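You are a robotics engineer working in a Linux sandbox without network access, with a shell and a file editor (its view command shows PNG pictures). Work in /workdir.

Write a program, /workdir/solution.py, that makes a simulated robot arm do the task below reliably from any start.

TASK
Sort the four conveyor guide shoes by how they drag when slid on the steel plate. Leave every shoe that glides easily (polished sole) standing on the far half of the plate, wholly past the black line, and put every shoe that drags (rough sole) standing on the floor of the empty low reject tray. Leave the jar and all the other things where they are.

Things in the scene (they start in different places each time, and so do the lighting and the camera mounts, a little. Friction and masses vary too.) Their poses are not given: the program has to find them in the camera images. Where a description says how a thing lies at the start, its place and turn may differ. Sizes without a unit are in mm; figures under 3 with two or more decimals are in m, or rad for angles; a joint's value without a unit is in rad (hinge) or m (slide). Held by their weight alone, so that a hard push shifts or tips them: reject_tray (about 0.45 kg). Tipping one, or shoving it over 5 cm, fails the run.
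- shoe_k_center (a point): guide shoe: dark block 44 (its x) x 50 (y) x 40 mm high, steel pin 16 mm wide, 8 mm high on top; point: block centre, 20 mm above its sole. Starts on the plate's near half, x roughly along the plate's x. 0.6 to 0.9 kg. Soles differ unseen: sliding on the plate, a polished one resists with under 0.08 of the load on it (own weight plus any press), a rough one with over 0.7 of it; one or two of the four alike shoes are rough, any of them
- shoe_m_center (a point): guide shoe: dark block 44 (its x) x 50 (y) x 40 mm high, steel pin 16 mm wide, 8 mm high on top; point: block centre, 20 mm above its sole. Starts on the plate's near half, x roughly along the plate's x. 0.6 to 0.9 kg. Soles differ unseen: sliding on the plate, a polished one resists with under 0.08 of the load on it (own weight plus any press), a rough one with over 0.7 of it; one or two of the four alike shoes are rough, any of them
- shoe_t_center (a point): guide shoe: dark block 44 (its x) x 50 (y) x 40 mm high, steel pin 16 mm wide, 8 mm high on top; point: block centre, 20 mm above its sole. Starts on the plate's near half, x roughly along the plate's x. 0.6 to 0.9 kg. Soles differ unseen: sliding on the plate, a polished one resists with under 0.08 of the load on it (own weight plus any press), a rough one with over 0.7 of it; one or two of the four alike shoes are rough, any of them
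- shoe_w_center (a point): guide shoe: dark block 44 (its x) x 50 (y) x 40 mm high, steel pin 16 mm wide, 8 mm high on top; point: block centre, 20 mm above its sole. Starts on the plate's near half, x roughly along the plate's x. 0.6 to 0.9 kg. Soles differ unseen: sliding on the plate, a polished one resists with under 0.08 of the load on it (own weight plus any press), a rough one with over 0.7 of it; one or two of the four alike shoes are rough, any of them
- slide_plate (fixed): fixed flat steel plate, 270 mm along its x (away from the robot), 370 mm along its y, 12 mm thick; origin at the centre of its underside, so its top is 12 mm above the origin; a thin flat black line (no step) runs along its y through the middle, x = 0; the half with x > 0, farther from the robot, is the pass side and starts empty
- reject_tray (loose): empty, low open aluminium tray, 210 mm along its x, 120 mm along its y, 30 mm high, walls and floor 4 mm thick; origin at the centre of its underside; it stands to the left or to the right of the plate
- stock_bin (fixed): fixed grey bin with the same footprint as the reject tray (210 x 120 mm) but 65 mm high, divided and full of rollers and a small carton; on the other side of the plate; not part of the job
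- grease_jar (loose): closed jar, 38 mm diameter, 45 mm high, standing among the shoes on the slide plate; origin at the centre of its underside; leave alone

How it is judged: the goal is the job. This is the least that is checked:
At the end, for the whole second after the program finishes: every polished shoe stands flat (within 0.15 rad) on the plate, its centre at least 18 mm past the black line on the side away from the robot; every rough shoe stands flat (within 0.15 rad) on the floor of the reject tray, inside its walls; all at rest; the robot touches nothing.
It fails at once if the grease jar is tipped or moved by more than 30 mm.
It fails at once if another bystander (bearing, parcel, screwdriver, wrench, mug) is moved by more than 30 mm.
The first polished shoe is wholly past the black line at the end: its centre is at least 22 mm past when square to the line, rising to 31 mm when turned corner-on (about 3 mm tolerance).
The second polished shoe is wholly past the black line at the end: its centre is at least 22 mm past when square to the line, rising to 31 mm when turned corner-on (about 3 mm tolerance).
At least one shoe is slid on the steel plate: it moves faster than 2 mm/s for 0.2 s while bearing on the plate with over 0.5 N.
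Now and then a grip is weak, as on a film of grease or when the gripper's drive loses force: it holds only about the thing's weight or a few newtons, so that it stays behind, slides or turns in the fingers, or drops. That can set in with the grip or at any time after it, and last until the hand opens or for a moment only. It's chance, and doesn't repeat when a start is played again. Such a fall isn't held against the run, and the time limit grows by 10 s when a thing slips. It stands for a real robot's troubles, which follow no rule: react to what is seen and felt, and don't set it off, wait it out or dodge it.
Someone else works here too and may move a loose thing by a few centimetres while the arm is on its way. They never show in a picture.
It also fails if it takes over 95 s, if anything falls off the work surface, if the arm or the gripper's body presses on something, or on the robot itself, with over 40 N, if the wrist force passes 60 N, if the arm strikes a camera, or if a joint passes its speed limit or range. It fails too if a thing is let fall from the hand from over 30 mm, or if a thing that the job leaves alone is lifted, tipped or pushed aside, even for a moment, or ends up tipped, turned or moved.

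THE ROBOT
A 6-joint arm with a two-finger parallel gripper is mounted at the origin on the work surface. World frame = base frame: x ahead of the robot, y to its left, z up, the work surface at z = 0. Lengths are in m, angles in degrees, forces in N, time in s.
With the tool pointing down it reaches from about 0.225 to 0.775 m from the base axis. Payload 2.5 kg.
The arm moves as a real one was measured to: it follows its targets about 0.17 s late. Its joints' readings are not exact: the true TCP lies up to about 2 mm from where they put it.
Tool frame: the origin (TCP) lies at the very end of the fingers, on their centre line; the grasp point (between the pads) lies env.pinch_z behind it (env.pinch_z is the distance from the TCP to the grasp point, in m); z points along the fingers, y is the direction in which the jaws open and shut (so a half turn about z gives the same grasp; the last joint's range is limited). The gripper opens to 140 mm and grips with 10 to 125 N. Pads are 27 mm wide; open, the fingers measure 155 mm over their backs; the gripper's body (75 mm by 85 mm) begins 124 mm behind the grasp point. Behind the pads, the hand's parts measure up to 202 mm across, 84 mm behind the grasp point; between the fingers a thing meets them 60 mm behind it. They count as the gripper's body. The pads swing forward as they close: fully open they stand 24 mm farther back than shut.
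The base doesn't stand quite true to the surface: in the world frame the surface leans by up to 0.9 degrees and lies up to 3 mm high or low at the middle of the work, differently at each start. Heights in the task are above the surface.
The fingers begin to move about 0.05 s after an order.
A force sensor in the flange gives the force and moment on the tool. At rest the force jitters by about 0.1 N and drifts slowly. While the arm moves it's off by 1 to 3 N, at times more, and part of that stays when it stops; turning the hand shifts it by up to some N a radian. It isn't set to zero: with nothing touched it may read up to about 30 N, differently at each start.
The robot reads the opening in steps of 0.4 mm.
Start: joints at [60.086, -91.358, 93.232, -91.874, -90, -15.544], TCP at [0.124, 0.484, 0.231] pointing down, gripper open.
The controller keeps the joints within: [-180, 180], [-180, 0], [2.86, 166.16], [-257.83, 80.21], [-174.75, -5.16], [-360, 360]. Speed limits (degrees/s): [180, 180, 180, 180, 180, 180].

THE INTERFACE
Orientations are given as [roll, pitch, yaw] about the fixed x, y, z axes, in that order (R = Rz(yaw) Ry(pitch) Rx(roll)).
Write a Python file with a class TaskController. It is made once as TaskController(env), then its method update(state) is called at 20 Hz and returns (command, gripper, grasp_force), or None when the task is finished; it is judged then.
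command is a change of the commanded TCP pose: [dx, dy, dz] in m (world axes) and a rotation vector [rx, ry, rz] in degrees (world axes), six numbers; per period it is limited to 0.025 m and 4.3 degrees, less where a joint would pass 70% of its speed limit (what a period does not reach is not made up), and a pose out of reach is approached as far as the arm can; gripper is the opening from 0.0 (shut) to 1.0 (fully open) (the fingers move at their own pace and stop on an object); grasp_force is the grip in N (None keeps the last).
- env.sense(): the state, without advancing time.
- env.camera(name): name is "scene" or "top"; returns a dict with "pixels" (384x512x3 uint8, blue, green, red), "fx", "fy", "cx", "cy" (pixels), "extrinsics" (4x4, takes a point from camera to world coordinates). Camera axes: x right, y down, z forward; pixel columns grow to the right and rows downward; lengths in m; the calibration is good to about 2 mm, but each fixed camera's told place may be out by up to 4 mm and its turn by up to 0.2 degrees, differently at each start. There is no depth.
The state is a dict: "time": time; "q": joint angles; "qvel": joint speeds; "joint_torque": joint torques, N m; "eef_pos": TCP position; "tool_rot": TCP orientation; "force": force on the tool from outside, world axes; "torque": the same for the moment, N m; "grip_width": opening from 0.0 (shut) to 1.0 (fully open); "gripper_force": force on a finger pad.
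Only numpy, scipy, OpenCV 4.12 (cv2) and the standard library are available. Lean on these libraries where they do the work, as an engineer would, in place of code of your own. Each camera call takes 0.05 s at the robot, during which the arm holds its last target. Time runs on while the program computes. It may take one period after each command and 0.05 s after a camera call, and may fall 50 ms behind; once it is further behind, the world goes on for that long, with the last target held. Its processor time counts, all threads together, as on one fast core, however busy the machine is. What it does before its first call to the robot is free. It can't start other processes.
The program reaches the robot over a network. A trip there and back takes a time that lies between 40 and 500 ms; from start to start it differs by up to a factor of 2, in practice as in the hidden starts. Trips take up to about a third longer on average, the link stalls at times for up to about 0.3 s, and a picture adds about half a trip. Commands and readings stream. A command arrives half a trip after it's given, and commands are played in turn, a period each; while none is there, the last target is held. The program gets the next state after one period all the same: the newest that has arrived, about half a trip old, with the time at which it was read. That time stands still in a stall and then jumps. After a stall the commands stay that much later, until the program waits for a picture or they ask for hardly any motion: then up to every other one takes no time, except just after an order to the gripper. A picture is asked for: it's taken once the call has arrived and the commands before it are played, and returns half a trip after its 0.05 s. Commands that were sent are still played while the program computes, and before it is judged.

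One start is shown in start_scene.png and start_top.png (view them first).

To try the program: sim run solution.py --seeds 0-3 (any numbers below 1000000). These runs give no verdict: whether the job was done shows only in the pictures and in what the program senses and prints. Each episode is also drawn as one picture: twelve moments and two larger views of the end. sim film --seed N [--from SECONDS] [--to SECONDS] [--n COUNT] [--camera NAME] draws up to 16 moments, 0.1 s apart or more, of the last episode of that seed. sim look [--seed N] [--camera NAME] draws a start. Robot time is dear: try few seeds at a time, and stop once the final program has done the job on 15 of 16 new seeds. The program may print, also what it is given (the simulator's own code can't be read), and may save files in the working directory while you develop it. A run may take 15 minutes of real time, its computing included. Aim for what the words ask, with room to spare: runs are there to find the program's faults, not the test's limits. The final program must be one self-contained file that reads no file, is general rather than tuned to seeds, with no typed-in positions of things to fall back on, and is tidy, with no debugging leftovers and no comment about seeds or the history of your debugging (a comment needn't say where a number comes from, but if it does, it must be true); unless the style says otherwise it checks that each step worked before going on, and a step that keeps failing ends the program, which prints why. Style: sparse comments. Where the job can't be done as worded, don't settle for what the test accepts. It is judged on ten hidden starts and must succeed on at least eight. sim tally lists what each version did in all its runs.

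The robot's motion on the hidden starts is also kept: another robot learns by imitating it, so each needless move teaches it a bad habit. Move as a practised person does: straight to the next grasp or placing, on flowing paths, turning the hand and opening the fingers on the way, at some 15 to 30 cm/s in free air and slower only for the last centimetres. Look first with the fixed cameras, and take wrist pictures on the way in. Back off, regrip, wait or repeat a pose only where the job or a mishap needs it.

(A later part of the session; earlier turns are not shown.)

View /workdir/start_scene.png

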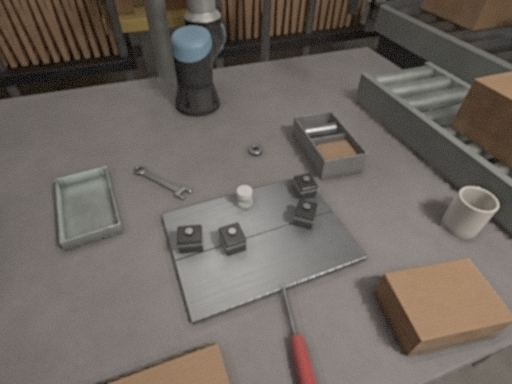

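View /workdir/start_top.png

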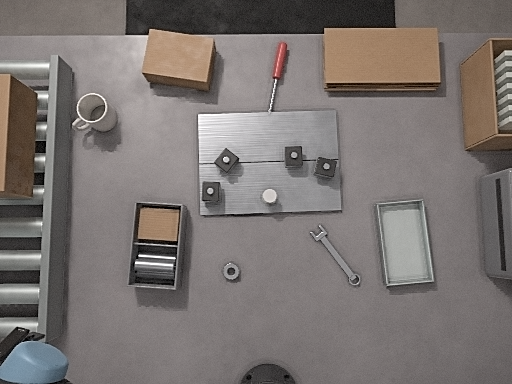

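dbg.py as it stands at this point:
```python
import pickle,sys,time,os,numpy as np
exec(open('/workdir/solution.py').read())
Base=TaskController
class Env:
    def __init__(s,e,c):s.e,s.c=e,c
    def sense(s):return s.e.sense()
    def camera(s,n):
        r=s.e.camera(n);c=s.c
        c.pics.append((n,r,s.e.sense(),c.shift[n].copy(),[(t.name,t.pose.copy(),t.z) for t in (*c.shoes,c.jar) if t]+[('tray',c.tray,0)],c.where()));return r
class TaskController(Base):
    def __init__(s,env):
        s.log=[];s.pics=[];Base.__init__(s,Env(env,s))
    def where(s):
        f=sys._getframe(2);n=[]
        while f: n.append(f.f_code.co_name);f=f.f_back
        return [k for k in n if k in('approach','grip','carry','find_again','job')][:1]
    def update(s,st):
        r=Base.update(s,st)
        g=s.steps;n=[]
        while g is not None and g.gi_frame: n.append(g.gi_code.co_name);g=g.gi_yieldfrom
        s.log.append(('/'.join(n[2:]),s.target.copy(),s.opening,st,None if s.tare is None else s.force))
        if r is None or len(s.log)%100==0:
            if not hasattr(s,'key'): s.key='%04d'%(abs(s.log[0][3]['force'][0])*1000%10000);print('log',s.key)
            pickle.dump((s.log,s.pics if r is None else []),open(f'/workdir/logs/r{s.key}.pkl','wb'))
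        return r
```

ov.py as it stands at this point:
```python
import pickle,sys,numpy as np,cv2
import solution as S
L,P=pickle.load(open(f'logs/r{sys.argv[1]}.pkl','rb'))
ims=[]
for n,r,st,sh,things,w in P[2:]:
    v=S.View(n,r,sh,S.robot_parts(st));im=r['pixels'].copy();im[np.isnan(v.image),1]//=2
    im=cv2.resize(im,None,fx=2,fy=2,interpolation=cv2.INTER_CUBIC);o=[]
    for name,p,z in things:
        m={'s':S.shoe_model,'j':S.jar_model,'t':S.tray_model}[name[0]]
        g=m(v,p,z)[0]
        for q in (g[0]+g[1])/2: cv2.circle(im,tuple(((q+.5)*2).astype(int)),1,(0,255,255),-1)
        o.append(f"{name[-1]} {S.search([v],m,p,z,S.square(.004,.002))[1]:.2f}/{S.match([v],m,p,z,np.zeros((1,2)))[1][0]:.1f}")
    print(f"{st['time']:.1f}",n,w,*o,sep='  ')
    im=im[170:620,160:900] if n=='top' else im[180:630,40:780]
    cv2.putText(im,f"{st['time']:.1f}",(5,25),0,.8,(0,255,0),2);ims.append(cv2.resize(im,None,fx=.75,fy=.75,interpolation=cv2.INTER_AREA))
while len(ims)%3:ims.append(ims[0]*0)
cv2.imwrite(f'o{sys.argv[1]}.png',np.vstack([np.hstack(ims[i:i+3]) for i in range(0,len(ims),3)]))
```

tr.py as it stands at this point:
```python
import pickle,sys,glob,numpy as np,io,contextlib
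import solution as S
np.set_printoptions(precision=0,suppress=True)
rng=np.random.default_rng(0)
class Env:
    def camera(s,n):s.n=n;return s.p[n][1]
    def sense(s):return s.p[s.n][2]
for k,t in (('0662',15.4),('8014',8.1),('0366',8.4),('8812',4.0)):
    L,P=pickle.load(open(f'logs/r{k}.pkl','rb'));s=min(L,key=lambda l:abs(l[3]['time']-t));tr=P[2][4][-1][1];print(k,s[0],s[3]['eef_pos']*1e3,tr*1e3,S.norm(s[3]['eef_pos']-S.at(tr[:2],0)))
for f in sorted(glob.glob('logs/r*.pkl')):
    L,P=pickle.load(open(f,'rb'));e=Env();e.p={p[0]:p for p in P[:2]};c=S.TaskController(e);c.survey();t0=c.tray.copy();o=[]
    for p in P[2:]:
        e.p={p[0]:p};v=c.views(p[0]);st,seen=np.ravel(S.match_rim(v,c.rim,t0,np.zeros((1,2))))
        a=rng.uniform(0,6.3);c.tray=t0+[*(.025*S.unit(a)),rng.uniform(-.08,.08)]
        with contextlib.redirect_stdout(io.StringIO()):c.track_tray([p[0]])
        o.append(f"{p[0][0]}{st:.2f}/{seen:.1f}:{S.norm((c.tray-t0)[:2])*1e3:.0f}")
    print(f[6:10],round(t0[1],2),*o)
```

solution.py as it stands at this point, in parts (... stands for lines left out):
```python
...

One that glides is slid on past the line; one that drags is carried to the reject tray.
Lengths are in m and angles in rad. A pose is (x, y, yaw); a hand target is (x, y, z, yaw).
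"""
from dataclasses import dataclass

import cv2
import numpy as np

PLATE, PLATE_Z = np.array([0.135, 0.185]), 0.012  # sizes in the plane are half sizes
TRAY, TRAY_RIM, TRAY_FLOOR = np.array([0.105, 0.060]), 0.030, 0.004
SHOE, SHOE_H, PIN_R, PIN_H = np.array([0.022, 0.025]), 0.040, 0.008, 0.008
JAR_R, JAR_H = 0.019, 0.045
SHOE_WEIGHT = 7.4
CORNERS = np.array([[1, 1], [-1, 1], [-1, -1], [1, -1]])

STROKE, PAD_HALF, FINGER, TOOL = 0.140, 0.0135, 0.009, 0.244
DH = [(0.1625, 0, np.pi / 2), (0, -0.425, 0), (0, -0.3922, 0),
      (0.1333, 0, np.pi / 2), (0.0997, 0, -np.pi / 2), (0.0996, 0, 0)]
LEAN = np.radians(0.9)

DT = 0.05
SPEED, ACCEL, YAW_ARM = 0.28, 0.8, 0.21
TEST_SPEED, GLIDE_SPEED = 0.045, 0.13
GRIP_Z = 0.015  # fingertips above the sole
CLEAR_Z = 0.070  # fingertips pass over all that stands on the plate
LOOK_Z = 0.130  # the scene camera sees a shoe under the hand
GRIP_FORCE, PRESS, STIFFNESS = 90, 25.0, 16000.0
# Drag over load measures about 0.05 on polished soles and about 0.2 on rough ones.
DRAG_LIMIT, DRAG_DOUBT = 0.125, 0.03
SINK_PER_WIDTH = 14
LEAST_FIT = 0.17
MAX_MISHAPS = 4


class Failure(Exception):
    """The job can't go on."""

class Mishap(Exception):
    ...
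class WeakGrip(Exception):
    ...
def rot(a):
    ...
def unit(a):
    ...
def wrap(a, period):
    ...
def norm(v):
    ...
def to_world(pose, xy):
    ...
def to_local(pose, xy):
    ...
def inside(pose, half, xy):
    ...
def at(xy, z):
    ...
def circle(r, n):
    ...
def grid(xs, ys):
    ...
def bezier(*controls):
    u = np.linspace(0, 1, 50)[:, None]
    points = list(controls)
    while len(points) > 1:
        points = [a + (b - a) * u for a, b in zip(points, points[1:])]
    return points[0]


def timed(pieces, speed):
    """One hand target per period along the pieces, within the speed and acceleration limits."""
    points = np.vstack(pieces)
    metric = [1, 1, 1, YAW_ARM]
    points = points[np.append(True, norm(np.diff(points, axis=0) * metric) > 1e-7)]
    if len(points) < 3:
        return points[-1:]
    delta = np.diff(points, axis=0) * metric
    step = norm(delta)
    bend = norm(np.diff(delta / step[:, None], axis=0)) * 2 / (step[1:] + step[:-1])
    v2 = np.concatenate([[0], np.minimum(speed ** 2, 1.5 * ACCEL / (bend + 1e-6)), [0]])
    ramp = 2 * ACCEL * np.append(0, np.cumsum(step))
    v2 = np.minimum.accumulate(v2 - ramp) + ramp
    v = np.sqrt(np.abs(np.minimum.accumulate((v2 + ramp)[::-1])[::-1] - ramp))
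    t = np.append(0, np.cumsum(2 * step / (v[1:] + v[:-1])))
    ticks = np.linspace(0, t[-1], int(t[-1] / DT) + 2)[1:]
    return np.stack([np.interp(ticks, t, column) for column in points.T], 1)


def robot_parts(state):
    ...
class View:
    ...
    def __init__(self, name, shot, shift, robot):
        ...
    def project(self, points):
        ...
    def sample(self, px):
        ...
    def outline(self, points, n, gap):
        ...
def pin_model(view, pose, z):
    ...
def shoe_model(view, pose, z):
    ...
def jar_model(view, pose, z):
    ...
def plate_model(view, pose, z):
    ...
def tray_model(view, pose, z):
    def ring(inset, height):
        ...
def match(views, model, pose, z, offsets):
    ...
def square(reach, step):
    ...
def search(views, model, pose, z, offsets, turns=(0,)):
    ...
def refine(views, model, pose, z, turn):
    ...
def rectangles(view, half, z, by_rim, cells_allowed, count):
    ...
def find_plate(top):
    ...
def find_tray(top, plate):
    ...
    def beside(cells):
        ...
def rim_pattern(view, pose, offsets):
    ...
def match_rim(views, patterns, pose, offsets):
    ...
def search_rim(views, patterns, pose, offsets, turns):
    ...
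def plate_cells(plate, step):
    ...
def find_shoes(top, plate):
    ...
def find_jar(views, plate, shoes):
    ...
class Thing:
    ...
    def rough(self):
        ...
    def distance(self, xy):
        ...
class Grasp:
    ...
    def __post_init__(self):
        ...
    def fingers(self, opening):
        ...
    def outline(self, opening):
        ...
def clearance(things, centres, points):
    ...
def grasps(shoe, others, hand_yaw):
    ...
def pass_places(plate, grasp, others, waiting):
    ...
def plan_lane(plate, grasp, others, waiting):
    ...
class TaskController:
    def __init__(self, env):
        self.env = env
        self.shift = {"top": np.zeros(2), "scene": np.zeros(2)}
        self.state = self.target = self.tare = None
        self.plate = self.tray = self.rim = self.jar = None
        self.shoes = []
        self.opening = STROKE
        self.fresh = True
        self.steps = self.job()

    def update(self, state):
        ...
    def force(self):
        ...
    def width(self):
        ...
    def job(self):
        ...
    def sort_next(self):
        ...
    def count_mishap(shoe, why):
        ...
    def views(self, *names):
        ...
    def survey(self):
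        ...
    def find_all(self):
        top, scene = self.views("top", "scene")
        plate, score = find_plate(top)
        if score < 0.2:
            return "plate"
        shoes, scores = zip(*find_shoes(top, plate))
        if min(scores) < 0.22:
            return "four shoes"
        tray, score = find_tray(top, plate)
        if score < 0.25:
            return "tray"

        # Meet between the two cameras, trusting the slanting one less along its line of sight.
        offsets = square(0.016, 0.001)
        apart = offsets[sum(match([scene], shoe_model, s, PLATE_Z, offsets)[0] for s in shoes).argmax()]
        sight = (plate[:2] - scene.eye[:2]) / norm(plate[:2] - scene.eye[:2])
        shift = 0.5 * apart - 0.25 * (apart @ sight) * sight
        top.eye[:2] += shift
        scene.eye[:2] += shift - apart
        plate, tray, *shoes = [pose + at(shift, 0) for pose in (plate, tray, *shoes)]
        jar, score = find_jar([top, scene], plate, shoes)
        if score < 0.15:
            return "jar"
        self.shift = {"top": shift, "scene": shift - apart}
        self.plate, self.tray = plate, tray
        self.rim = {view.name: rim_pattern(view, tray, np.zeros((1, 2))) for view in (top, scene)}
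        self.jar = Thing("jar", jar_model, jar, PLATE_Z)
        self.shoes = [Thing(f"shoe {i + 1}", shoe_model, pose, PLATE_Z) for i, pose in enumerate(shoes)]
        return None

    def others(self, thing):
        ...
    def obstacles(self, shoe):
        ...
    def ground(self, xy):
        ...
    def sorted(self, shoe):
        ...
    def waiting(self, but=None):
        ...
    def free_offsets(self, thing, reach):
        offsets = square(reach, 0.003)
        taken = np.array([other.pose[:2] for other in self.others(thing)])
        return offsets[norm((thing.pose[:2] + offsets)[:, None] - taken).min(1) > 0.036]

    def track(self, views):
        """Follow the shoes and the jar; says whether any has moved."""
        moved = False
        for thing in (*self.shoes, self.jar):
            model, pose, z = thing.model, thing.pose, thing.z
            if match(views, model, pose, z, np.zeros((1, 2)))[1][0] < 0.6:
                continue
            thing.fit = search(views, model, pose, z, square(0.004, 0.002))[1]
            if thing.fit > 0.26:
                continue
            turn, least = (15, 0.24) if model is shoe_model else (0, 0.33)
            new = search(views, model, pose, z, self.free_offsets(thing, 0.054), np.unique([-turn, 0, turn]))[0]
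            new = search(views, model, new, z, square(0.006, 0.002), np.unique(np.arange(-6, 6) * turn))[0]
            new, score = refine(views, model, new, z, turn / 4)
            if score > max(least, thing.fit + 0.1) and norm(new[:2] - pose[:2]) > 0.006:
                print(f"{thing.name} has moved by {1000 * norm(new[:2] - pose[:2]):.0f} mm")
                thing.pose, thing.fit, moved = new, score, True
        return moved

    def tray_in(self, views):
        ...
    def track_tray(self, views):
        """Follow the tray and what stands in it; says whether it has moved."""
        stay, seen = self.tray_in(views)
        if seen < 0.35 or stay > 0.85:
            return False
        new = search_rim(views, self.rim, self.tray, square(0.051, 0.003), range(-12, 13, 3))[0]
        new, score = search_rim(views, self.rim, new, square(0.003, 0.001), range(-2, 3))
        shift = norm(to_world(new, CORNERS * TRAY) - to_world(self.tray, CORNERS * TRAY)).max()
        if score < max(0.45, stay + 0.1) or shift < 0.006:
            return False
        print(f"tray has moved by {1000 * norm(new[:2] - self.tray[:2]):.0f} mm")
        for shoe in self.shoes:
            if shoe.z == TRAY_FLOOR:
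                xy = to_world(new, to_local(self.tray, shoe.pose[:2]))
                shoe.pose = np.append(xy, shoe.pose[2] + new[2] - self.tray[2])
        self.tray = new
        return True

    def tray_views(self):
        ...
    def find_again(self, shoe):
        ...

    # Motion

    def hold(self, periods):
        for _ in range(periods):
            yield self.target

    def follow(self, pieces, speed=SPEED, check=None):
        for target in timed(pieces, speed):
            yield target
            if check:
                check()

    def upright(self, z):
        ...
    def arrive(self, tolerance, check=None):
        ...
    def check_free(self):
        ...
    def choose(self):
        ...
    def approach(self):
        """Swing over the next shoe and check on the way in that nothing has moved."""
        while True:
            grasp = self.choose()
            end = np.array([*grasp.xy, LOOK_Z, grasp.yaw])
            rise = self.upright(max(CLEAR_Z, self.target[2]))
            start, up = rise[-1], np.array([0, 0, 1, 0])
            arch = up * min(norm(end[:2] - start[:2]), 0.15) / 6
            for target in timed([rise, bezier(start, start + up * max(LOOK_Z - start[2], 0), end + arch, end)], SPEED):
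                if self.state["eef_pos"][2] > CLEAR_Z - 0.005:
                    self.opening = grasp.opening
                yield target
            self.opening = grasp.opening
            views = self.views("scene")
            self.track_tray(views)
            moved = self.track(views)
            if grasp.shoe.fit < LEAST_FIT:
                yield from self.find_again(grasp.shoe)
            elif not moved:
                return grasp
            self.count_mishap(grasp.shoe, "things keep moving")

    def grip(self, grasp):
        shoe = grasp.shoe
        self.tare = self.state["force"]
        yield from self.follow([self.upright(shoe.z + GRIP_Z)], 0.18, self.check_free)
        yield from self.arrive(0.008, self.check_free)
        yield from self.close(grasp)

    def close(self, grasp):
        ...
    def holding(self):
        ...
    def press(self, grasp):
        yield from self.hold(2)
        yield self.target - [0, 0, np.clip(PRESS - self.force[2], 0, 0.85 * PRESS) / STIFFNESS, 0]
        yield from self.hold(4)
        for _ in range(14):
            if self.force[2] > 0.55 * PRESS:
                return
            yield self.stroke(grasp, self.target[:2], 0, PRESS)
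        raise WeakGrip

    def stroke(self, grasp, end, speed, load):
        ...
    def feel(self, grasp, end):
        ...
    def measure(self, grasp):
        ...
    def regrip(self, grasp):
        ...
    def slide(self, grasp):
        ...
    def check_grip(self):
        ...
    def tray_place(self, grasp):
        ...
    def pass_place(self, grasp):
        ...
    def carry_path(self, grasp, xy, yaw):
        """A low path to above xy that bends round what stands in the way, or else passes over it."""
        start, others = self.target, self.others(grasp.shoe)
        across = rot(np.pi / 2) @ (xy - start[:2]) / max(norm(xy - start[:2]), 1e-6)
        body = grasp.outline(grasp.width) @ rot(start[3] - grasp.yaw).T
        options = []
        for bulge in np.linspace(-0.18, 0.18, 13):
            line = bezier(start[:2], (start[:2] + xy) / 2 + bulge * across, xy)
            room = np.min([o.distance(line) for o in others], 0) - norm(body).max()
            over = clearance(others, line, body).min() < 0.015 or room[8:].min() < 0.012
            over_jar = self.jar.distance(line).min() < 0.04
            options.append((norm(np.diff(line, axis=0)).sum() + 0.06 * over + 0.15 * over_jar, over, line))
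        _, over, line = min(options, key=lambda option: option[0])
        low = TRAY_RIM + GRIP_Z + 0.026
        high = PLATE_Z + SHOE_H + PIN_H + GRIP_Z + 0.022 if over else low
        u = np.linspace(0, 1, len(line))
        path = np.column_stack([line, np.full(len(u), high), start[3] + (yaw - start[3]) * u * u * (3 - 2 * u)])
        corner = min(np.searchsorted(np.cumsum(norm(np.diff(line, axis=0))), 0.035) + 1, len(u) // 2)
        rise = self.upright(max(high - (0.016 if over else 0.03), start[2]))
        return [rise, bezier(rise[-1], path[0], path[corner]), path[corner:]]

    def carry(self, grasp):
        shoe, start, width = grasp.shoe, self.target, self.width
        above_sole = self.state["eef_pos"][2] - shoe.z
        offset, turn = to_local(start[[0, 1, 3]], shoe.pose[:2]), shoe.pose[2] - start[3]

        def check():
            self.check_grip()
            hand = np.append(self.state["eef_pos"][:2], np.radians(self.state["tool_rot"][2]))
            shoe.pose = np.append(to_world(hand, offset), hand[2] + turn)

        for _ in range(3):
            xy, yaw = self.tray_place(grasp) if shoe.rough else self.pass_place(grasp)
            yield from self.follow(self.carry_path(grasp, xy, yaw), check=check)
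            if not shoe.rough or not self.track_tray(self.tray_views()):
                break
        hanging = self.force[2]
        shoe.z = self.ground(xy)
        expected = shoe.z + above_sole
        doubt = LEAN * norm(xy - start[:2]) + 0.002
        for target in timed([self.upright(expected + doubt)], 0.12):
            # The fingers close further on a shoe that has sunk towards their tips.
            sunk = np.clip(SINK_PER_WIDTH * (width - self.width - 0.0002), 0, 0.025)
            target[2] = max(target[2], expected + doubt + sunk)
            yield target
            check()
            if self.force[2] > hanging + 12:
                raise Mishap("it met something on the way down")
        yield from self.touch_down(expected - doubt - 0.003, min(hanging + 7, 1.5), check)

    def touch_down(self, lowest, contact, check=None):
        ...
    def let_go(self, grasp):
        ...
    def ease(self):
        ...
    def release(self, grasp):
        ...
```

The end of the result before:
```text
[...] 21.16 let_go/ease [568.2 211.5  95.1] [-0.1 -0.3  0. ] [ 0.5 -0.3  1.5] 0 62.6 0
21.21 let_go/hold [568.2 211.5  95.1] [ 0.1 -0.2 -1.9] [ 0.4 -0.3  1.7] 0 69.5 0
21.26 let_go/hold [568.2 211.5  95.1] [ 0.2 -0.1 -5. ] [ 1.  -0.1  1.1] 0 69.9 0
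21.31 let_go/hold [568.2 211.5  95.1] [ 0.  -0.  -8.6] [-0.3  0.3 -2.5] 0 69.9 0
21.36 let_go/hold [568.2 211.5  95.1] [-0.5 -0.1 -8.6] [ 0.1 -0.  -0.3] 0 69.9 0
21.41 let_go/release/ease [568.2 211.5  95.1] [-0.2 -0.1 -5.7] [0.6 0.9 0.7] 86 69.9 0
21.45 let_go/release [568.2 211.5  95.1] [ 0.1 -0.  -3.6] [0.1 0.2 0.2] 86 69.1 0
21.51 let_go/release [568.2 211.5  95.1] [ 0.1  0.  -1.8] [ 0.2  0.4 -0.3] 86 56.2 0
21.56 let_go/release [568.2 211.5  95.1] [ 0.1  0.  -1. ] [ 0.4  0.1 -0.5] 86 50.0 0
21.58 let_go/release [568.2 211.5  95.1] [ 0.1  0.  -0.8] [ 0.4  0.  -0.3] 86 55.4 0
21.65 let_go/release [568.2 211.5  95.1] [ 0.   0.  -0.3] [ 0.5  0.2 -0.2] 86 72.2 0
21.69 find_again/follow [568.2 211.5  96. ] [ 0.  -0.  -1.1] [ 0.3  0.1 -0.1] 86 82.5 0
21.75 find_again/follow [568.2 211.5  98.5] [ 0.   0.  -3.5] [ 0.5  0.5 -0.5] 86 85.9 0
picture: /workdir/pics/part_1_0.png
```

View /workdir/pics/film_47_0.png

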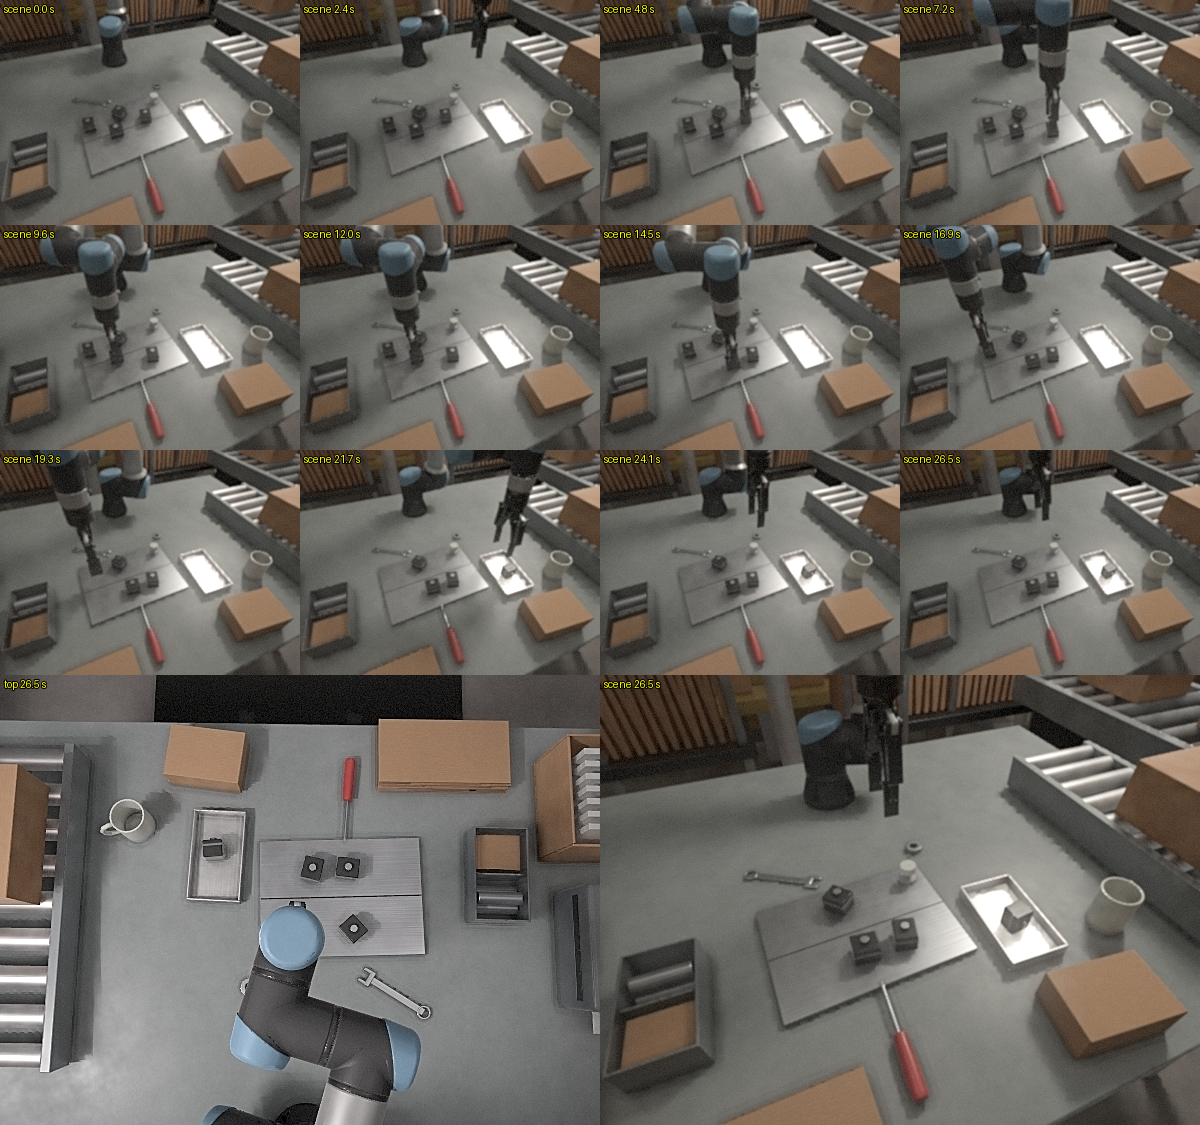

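```bash
cd /workdir; python - <<'E'
s=open('/workdir/solution.py').read()
def R(a,b):
    global s
    assert s.count(a)==1,a
    s=s.replace(a,b)
def B(a,b,new):
    global s
    i=s.index(a);j=s.index(b,i) if b else len(s)
    s=s[:i]+new+s[j:]
R("import numpy as np\n","import numpy as np\nfrom scipy.ndimage import gaussian_filter1d\n")
R("def timed(pieces, speed):","def timed(pieces, speed, first=0, last=0):")
R("np.concatenate([[0], np.minimum(speed ** 2, 1.5 * ACCEL / (bend + 1e-6)), [0]])","np.concatenate([[first ** 2], np.minimum(speed ** 2, 1.5 * ACCEL / (bend + 1e-6)), [last ** 2]])")
R("""    def follow(self, pieces, speed=SPEED, check=None):
        for target in timed(pieces, speed):""","""    def follow(self, pieces, speed=SPEED, check=None, first=0):
        for target in timed(pieces, speed, first):""")
R("0.18, self.check_free)","0.18, self.check_free, LOOK_SPEED)")
R("TEST_SPEED, GLIDE_SPEED = 0.045, 0.13","LOOK_SPEED, TEST_SPEED, GLIDE_SPEED = 0.11, 0.045, 0.13")
R("""            arch = up * min(norm(end[:2] - start[:2]), 0.15) / 6
            for target in timed([rise, bezier(start, start + up * max(LOOK_Z - start[2], 0), end + arch, end)], SPEED):
""","""            arch = min(norm(end[:2] - start[:2]), 0.2) / 4
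            swing = bezier(start, start + up * max(LOOK_Z - start[2], 0), end + up * arch, end)
            for target in timed([rise, swing], SPEED, last=LOOK_SPEED):
""")
R("""            if self.force[2] > 0.55 * PRESS:
                return
""","""            if self.force[2] > 0.55 * PRESS:
                return
            if self.state["gripper_force"] < 0.6 * GRIP_FORCE:
                break
""")
B("            room = np.min([o.distance(line)","    def carry(self",'''            run = np.append(0, np.cumsum(norm(np.diff(line, axis=0))))
            turning = np.min([other.distance(line) for other in others], 0) - norm(body).max()
            tight = np.where(run > 0.02, turning, clearance(others, line, body)) < 0.014
            cost = run[-1] + 0.06 * tight.any() + 0.3 * run[-1] * tight.mean()
            options.append((cost + 0.15 * (self.jar.distance(line).min() < 0.04), line, run, tight))
        _, line, run, tight = min(options, key=lambda option: option[0])
        low, high = TRAY_RIM + GRIP_Z + 0.026, PLATE_Z + SHOE_H + PIN_H + GRIP_Z + 0.022
        ramps = np.where(tight, high, low) - 0.4 * np.maximum(np.abs(run[:, None] - run) - 0.03, 0)
        z = gaussian_filter1d(ramps.max(1), 2, mode="nearest")
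        u = np.linspace(0, 1, len(line))
        path = np.column_stack([line, z, start[3] + (yaw - start[3]) * u * u * (3 - 2 * u)])
        corner = min(np.searchsorted(run, 0.035) + 1, len(u) // 2)
        rise = self.upright(max(z[0] - (0.016 if tight[:corner].any() else 0.03), start[2]))
        return [rise, bezier(rise[-1], path[0], path[corner]), path[corner:]]

''')
R("SINK_PER_WIDTH = 14\n","SINK_PER_WIDTH = 14  # how far a shoe has slid down the pads, per loss of width\n")
R("            # The fingers close further on a shoe that has sunk towards their tips.\n","")
open('/workdir/solution.py','w').write(s)
E
awk 'length>120' solution.py; python -m pyflakes solution.py 2>&1 | head; sim run dbg.py --seeds 16-19
```

```text
seed 16: ran (33.57 s, 0.41 s of it while the program computed)
  peaks (forces smoothed over 0.04 s; joint_speed as a share of its limit): {'wrist_N': 30.23, 'joint_speed': 0.31}; upsets: ['reject_tray was moved 20 mm at 7.7 s']
  printed:
    log 9749
    shoe 3: drag 0.19 of the load, rough
    tray has moved by 21 mm
    shoe 1: drag 0.07 of the load, polished
    shoe 4: the grip gives way under the press
    shoe 4: drag 0.07 of the load, polished
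    shoe 2: drag 0.19 of the load, rough
    Done: 2 shoes past the line, 2 in the tray.
seed 17: ran (30.86 s, 0.47 s of it while the program computed)
  peaks (forces smoothed over 0.04 s; joint_speed as a share of its limit): {'wrist_N': 26.83, 'joint_speed': 0.33}
  printed:
    log 2174
    shoe 4: drag 0.07 of the load, polished
    shoe 1: the grip gives way under the press
    shoe 1: drag 0.20 of the load, rough
    shoe 3: drag 0.06 of the load, polished
    shoe 2: drag 0.18 of the load, rough
    Done: 2 shoes past the line, 2 in the tray.
seed 18: ran (31.03 s, 0.62 s of it while the program computed)
  peaks (forces smoothed over 0.04 s; joint_speed as a share of its limit): {'wrist_N': 29.24, 'joint_speed': 0.42}; upsets: ['reject_tray was moved 35 mm at 8.9 s']
  printed:
    jar has moved by 38 mm
    log 9450
    shoe 2: drag 0.07 of the load, polished
    shoe 3: drag 0.24 of the load, rough
    tray has moved by 35 mm
    shoe 4: drag 0.07 of the load, polished
    shoe 1: drag 0.23 of the load, rough
    jar has moved by 39 mm
    Done: 2 shoes past the line, 2 in the tray.
seed 19: ran (29.93 s, 0.37 s of it while the program computed)
  peaks (forces smoothed over 0.04 s; joint_speed as a share of its limit): {'wrist_N': 27.94, 'joint_speed': 0.39}
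  printed:
    log 7214
    shoe 3: drag 0.06 of the load, polished
    shoe 2: drag 0.21 of the load, rough
    shoe 1: drag 0.20 of the load, rough
    shoe 4: drag 0.07 of the load, polished
    Done: 2 shoes past the line, 2 in the tray.
seed 16 drawn, picture: /workdir/pics/film_51_16.png
seed 17 drawn, picture: /workdir/pics/film_51_17.png
seed 18 drawn, picture: /workdir/pics/film_51_18.png
seed 19 drawn, picture: /workdir/pics/film_51_19.png
4 run
```

```bash
cd /workdir; python ov.py 9450
```

View /workdir/o9450.png

```text
3.4  scene  ['approach']  1 0.31/1.0  2 0.35/1.0  3 0.44/1.0  4 0.37/0.9  r 0.26/1.0  y 0.33/1.0
3.7  scene  ['approach']  1 0.30/1.0  2 0.35/0.9  3 0.43/1.0  4 0.36/0.8  r 0.38/1.0  y 0.35/1.0
8.4  scene  ['approach']  1 0.20/0.3  2 0.40/1.0  3 0.45/1.0  4 0.38/1.0  r 0.04/0.0  y 0.32/1.0
12.2  scene  ['carry']  1 0.32/1.0  2 0.38/1.0  3 0.02/0.4  4 0.37/1.0  r 0.26/1.0  y 0.02/0.6
12.3  top  ['carry']  1 0.54/1.0  2 0.49/1.0  3 0.00/0.1  4 0.43/1.0  r 0.04/1.0  y 0.05/0.5
13.1  scene  ['carry']  1 0.32/1.0  2 0.39/1.0  3 0.00/0.0  4 0.36/1.0  r 0.26/1.0  y 0.20/0.5
13.3  top  ['carry']  1 0.53/1.0  2 0.49/1.0  3 0.00/0.0  4 0.43/1.0  r 0.07/1.0  y 0.33/0.5
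17.2  scene  ['approach']  1 0.33/1.0  2 0.40/1.0  3 0.45/1.0  4 0.38/1.0  r 0.35/1.0  y 0.33/1.0
23.3  scene  ['approach']  1 0.40/0.9  2 0.40/1.0  3 0.46/1.0  4 0.38/1.0  r 0.32/1.0  y 0.32/1.0
27.2  scene  ['carry']  1 0.06/0.4  2 0.39/1.0  3 0.46/1.0  4 0.39/1.0  r 0.18/1.0  y 0.28/0.9
29.5  top  ['job']  1 0.02/0.0  2 0.49/1.0  3 0.28/0.3  4 0.46/1.0  r -0.02/1.0  y 0.21/0.4
29.7  scene  ['job']  1 0.47/0.8  2 0.39/1.0  3 0.47/1.0  4 0.38/1.0  r 0.18/1.0  y 0.30/0.9
```

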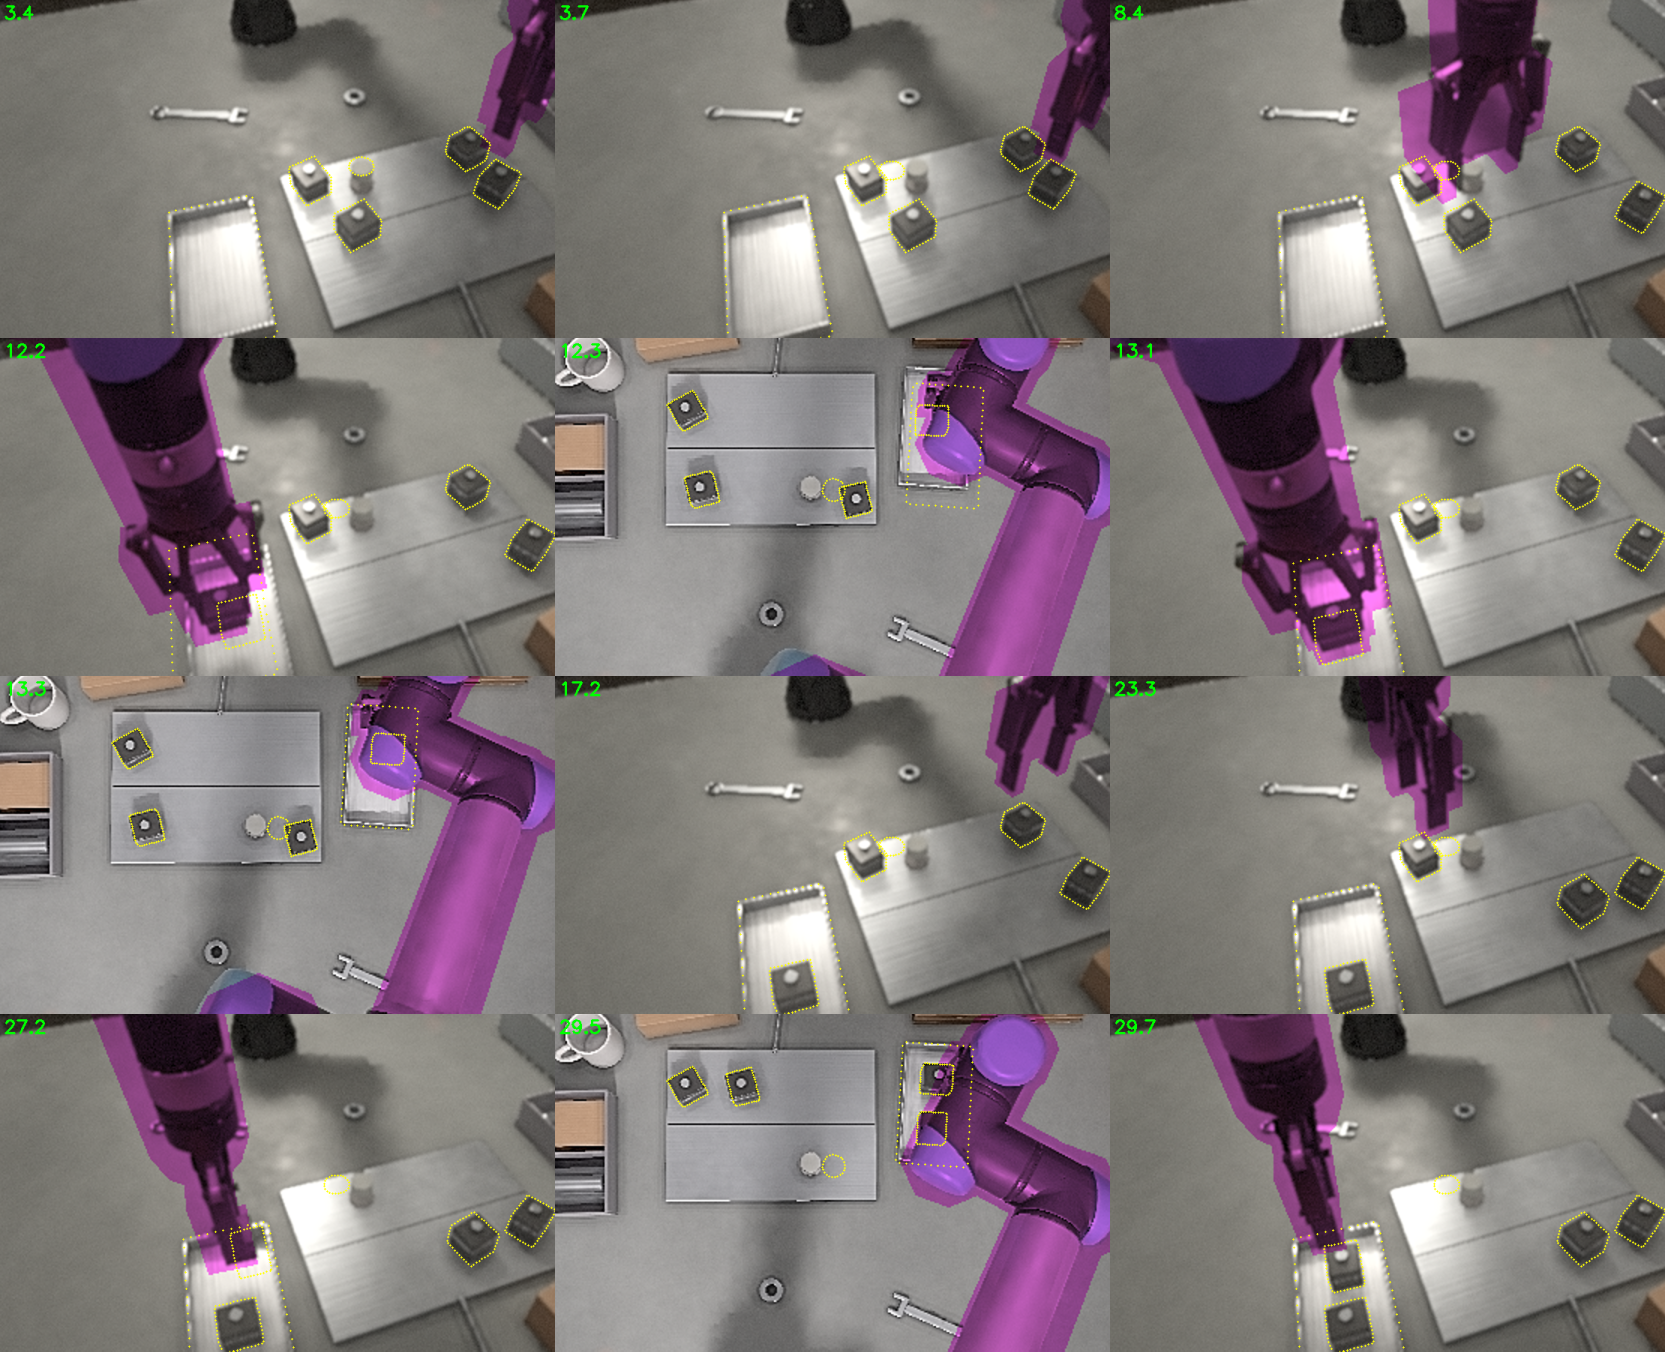

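```bash
cd /workdir; python - <<'E'
s=open('/workdir/solution.py').read()
def R(a,b):
    global s
    assert s.count(a)==1,a
    s=s.replace(a,b)
R("""            if thing.fit > 0.26:
                continue
            turn, least = (15, 0.24) if model is shoe_model else (0, 0.33)
""","""            if thing is self.jar:
                still_there, least, turn = 0.4 * np.mean([self.jar_fit[view.name] for view in views]), 0.33, 0
            else:
                still_there, least, turn = 0.26, 0.24, 15
            if thing.fit > still_there:
                continue
""")
R("""        self.jar = Thing(""","""        self.jar_fit = {view.name: refine([view], jar_model, jar, PLATE_Z, 0)[1] for view in (top, scene)}
        self.jar = Thing(""")
R("self.rim = self.jar = None","self.rim = self.jar = self.jar_fit = None")
R("taken).min(1) > 0.036","taken).min(1) > 0.04")
open('/workdir/solution.py','w').write(s)
E
cat > rp.py <<'E'
import pickle,glob,numpy as np,io,contextlib
import solution as S
from multiprocessing import Pool
class Env:
    def camera(s,n):return s.p[n][1]
    def sense(s):return s.p[n0][2] if 0 else s.st
def run(f):
    L,P=pickle.load(open(f,'rb'));e=Env();e.p={p[0]:p for p in P[:2]};e.st=P[0][2];c=S.TaskController(e);c.survey();j=c.jar.pose.copy();o=[]
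    for n,r,st,sh,things,w in P[2:]:
        if n!='scene':continue
        v=S.View(n,r,c.shift[n],S.robot_parts(st))
        if S.match([v],S.jar_model,j,.012,np.zeros((1,2)))[1][0]>.6:o.append(S.search([v],S.jar_model,j,.012,S.square(.004,.002))[1]/c.jar_fit['scene'])
    return f[6:10],round(float(c.jar_fit['scene']),2),round(float(min(o)),2)
print(Pool(4).map(run,sorted(glob.glob('logs/r*.pkl'))))
E
OMP_NUM_THREADS=1 python rp.py; sim run solution.py --seeds 100-103
```

```text
[('0003', 0.42, 0.95), ('0366', 0.57, 0.96), ('0662', 0.62, 0.95), ('0956', 0.52, 0.93), ('2174', 0.61, 0.73), ('2503', 0.48, 1.08), ('3254', 0.51, 0.93), ('3832', 0.56, 0.97), ('3847', 0.63, 0.68), ('4330', 0.6, 0.96), ('4748', 0.52, 0.98), ('5729', 0.26, 1.08), ('7022', 0.58, 0.82), ('7214', 0.6, 0.72), ('8014', 0.54, 0.94), ('8812', 0.6, 0.41), ('8815', 0.35, 0.86), ('8854', 0.58, 0.88), ('9450', 0.33, 0.65), ('9749', 0.55, 0.93)]
seed 100: ran (29.88 s, 0.72 s of it while the program computed)
  peaks (forces smoothed over 0.04 s; joint_speed as a share of its limit): {'wrist_N': 26.94, 'joint_speed': 0.42}
  printed:
    shoe 4: drag 0.05 of the load, polished
    shoe 2: drag 0.19 of the load, rough
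    shoe 1: drag 0.20 of the load, rough
    shoe 3: drag 0.06 of the load, polished
    Done: 2 shoes past the line, 2 in the tray.
seed 101: ran (30.44 s, 0.77 s of it while the program computed)
  peaks (forces smoothed over 0.04 s; joint_speed as a share of its limit): {'wrist_N': 28.49, 'joint_speed': 0.24}
  printed:
    shoe 3: drag 0.22 of the load, rough
    shoe 1: drag 0.06 of the load, polished
    shoe 4: drag 0.22 of the load, rough
    tray has moved by 6 mm
    shoe 2: drag 0.07 of the load, polished
    Done: 2 shoes past the line, 2 in the tray.
seed 102: ran (34.5 s, 0.57 s of it while the program computed)
  peaks (forces smoothed over 0.04 s; joint_speed as a share of its limit): {'wrist_N': 26.42, 'joint_speed': 0.29}; upsets: ['reject_tray was moved 26 mm at 6.3 s']
  printed:
    shoe 4: drag 0.17 of the load, rough
    tray has moved by 28 mm
    shoe 2: the grip gives way under the press
    shoe 2: drag 0.06 of the load, polished
    shoe 1: drag 0.05 of the load, polished
    shoe 3: the grip gives way under the press
    shoe 3: drag 0.18 of the load, rough
    Done: 2 shoes past the line, 2 in the tray.
seed 103: ran (28.51 s, 0.57 s of it while the program computed)
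  peaks (forces smoothed over 0.04 s; joint_speed as a share of its limit): {'wrist_N': 28.0, 'joint_speed': 0.23}; upsets: ['reject_tray was moved 18 mm at 1.9 s']
  printed:
    tray has moved by 17 mm
    shoe 4: drag 0.06 of the load, polished
    shoe 3: drag 0.07 of the load, polished
    shoe 1: drag 0.21 of the load, rough
    shoe 2: drag 0.24 of the load, rough
    Done: 2 shoes past the line, 2 in the tray.
seed 100 drawn, picture: /workdir/pics/film_55_100.png
seed 101 drawn, picture: /workdir/pics/film_55_101.png
seed 102 drawn, picture: /workdir/pics/film_55_102.png
seed 103 drawn, picture: /workdir/pics/film_55_103.png
4 run
```

```bash
cd /workdir; cat > ends.py <<'E'
import sys,cv2,glob,numpy as np,os
ims=[]
for s in sys.argv[1:]:
    f=max(glob.glob(f'pics/film_*_{s}.png'),key=os.path.getmtime);im=cv2.imread(f)[675:]
    im=np.hstack([im[90:330,110:560],im[150:390,620:1120]]);cv2.putText(im,s,(5,25),0,.8,(0,255,0),2);ims.append(im)
cv2.imwrite('m.png',np.vstack([np.hstack(ims[i:i+2]) for i in range(0,len(ims),2)]))
E
python ends.py 100 101 102 103; sim run dbg.py --seeds 101-101
```

View /workdir/m.png

```text
seed 101: ran (30.11 s, 0.69 s of it while the program computed)
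  peaks (forces smoothed over 0.04 s; joint_speed as a share of its limit): {'wrist_N': 30.63, 'joint_speed': 0.24}
  printed:
    shoe 3: drag 0.21 of the load, rough
    log 8179
    shoe 1: drag 0.07 of the load, polished
    shoe 4: drag 0.21 of the load, rough
    tray has moved by 5 mm
    shoe 2: drag 0.06 of the load, polished
    Done: 2 shoes past the line, 2 in the tray.
seed 101 drawn, picture: /workdir/pics/film_56_101.png
1 run
```

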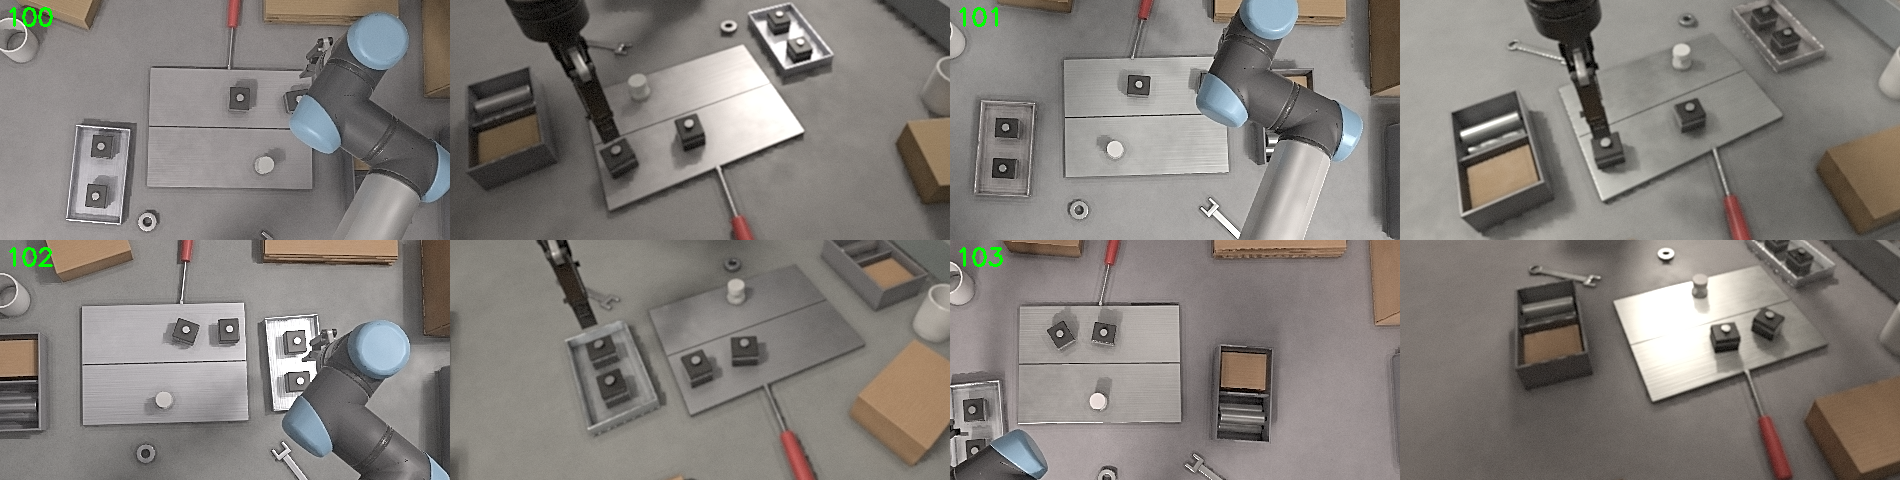

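```bash
cd /workdir; python - <<'E'
import pickle,numpy as np,solution as S
L,P=pickle.load(open('logs/r8179.pkl','rb'))
class Env:
    def camera(s,n):return s.p[n][1]
    def sense(s):return P[0][2]
e=Env();e.p={p[0]:p for p in P[:2]};c=S.TaskController(e);c.survey()
for n,r,st,sh,th,w in P[2:]:
    v=[S.View(n,r,c.shift[n],S.robot_parts(st))];p,s=S.search_rim(v,c.rim,c.tray,S.square(.01,.001),range(-4,5))
    print(round(st['time'],1),n,w,c.tray_in(v).round(2),((p-c.tray)*[1e3,1e3,57]).round(1),round(s,2))
print(max(np.linalg.norm(l[4][:2]) for l in L if l[0].startswith('carry') and l[3]['eef_pos'][1]>.2))
E
```

```text
2.9 scene ['approach'] [0.95 0.97] [0. 0. 0.] 0.95
6.5 scene ['carry'] [0.87 0.81] [1. 0. 0.] 0.89
10.1 scene ['approach'] [0.75 1.  ] [3. 0. 0.] 0.79
15.1 scene ['approach'] [0.73 1.  ] [3. 0. 0.] 0.77
19.6 scene ['carry'] [0.74 0.77] [ 5. -1.  0.] 0.82
24.1 scene ['approach'] [0.68 1.  ] [6. 0. 1.] 0.78
28.6 top ['job'] [0.63 1.  ] [2. 1. 0.] 0.89
28.8 scene ['job'] [0.64 1.  ] [5. 0. 0.] 0.76
2.5418087723563985
```

```bash
cd /workdir; sed -i 's/or shift < 0.006:/or shift < 0.009:/' solution.py; sim run solution.py --seeds 200-203 | grep -v drawn; sim run solution.py --seeds 204-207 | grep -v drawn; python ends.py 200 201 202 203 204 205 206 207
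```

View /workdir/m.png

```text
seed 200: ran (31.45 s, 0.68 s of it while the program computed)
  peaks (forces smoothed over 0.04 s; joint_speed as a share of its limit): {'wrist_N': 29.77, 'joint_speed': 0.4}
  printed:
    shoe 4: drag 0.25 of the load, rough
    shoe 3: drag 0.08 of the load, polished
    shoe 1: drag 0.24 of the load, rough
    shoe 2: the grip gives way under the press
    shoe 2: drag 0.08 of the load, polished
    Done: 2 shoes past the line, 2 in the tray.
seed 201: ran (27.65 s, 0.62 s of it while the program computed)
  peaks (forces smoothed over 0.04 s; joint_speed as a share of its limit): {'wrist_N': 27.55, 'joint_speed': 0.36}
  printed:
    shoe 2: drag 0.05 of the load, polished
    shoe 3: drag 0.06 of the load, polished
    shoe 4: drag 0.20 of the load, rough
    shoe 1: drag 0.21 of the load, rough
    Done: 2 shoes past the line, 2 in the tray.
seed 202: ran (30.7 s, 0.53 s of it while the program computed)
  peaks (forces smoothed over 0.04 s; joint_speed as a share of its limit): {'wrist_N': 29.13, 'joint_speed': 0.4}
  printed:
    shoe 4: drag 0.06 of the load, polished
    shoe 1: drag 0.05 of the load, polished
    shoe 3: drag 0.20 of the load, rough
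    shoe 2: drag 0.18 of the load, rough
    Done: 2 shoes past the line, 2 in the tray.
seed 203: ran (33.32 s, 0.88 s of it while the program computed)
  peaks (forces smoothed over 0.04 s; joint_speed as a share of its limit): {'wrist_N': 25.05, 'joint_speed': 0.26}; upsets: ['reject_tray was moved 23 mm at 6.7 s']
  printed:
    shoe 3: drag 0.20 of the load, rough
    tray has moved by 23 mm
    shoe 2: drag 0.05 of the load, polished
    shoe 4: drag 0.19 of the load, rough
    shoe 1: drag 0.06 of the load, polished
    Done: 2 shoes past the line, 2 in the tray.
4 run
seed 204: ran (28.82 s, 0.34 s of it while the program computed)
  peaks (forces smoothed over 0.04 s; joint_speed as a share of its limit): {'wrist_N': 25.34, 'joint_speed': 0.32}
  printed:
    shoe 3: drag 0.22 of the load, rough
    shoe 1: drag 0.06 of the load, polished
    shoe 2: drag 0.06 of the load, polished
    shoe 4: drag 0.21 of the load, rough
    Done: 2 shoes past the line, 2 in the tray.
seed 205: ran (32.11 s, 0.49 s of it while the program computed)
  peaks (forces smoothed over 0.04 s; joint_speed as a share of its limit): {'wrist_N': 29.7, 'joint_speed': 0.33}; upsets: ['reject_tray was moved 21 mm at 11.9 s']
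  printed:
    shoe 2: drag 0.08 of the load, polished
    shoe 1: drag 0.21 of the load, rough
    tray has moved by 36 mm
    tray has moved by 15 mm
    shoe 3: drag 0.19 of the load, rough
    shoe 4: drag 0.06 of the load, polished
    Done: 2 shoes past the line, 2 in the tray.
seed 206: ran (30.94 s, 0.63 s of it while the program computed)
  peaks (forces smoothed over 0.04 s; joint_speed as a share of its limit): {'wrist_N': 27.64, 'joint_speed': 0.38}; upsets: ['reject_tray was moved 22 mm at 12.3 s']
  printed:
    shoe 3: drag 0.06 of the load, polished
    shoe 2: drag 0.19 of the load, rough
    tray has moved by 22 mm
    shoe 4: drag 0.08 of the load, polished
    shoe 1: drag 0.23 of the load, rough
    Done: 2 shoes past the line, 2 in the tray.
seed 207: ran (3.19 s, 1.06 s of it while the program computed)
  peaks (forces smoothed over 0.04 s; joint_speed as a share of its limit): {'wrist_N': 0.03, 'joint_speed': 0.0}
  printed:
    Stopped: can't find the tray.
4 run
```

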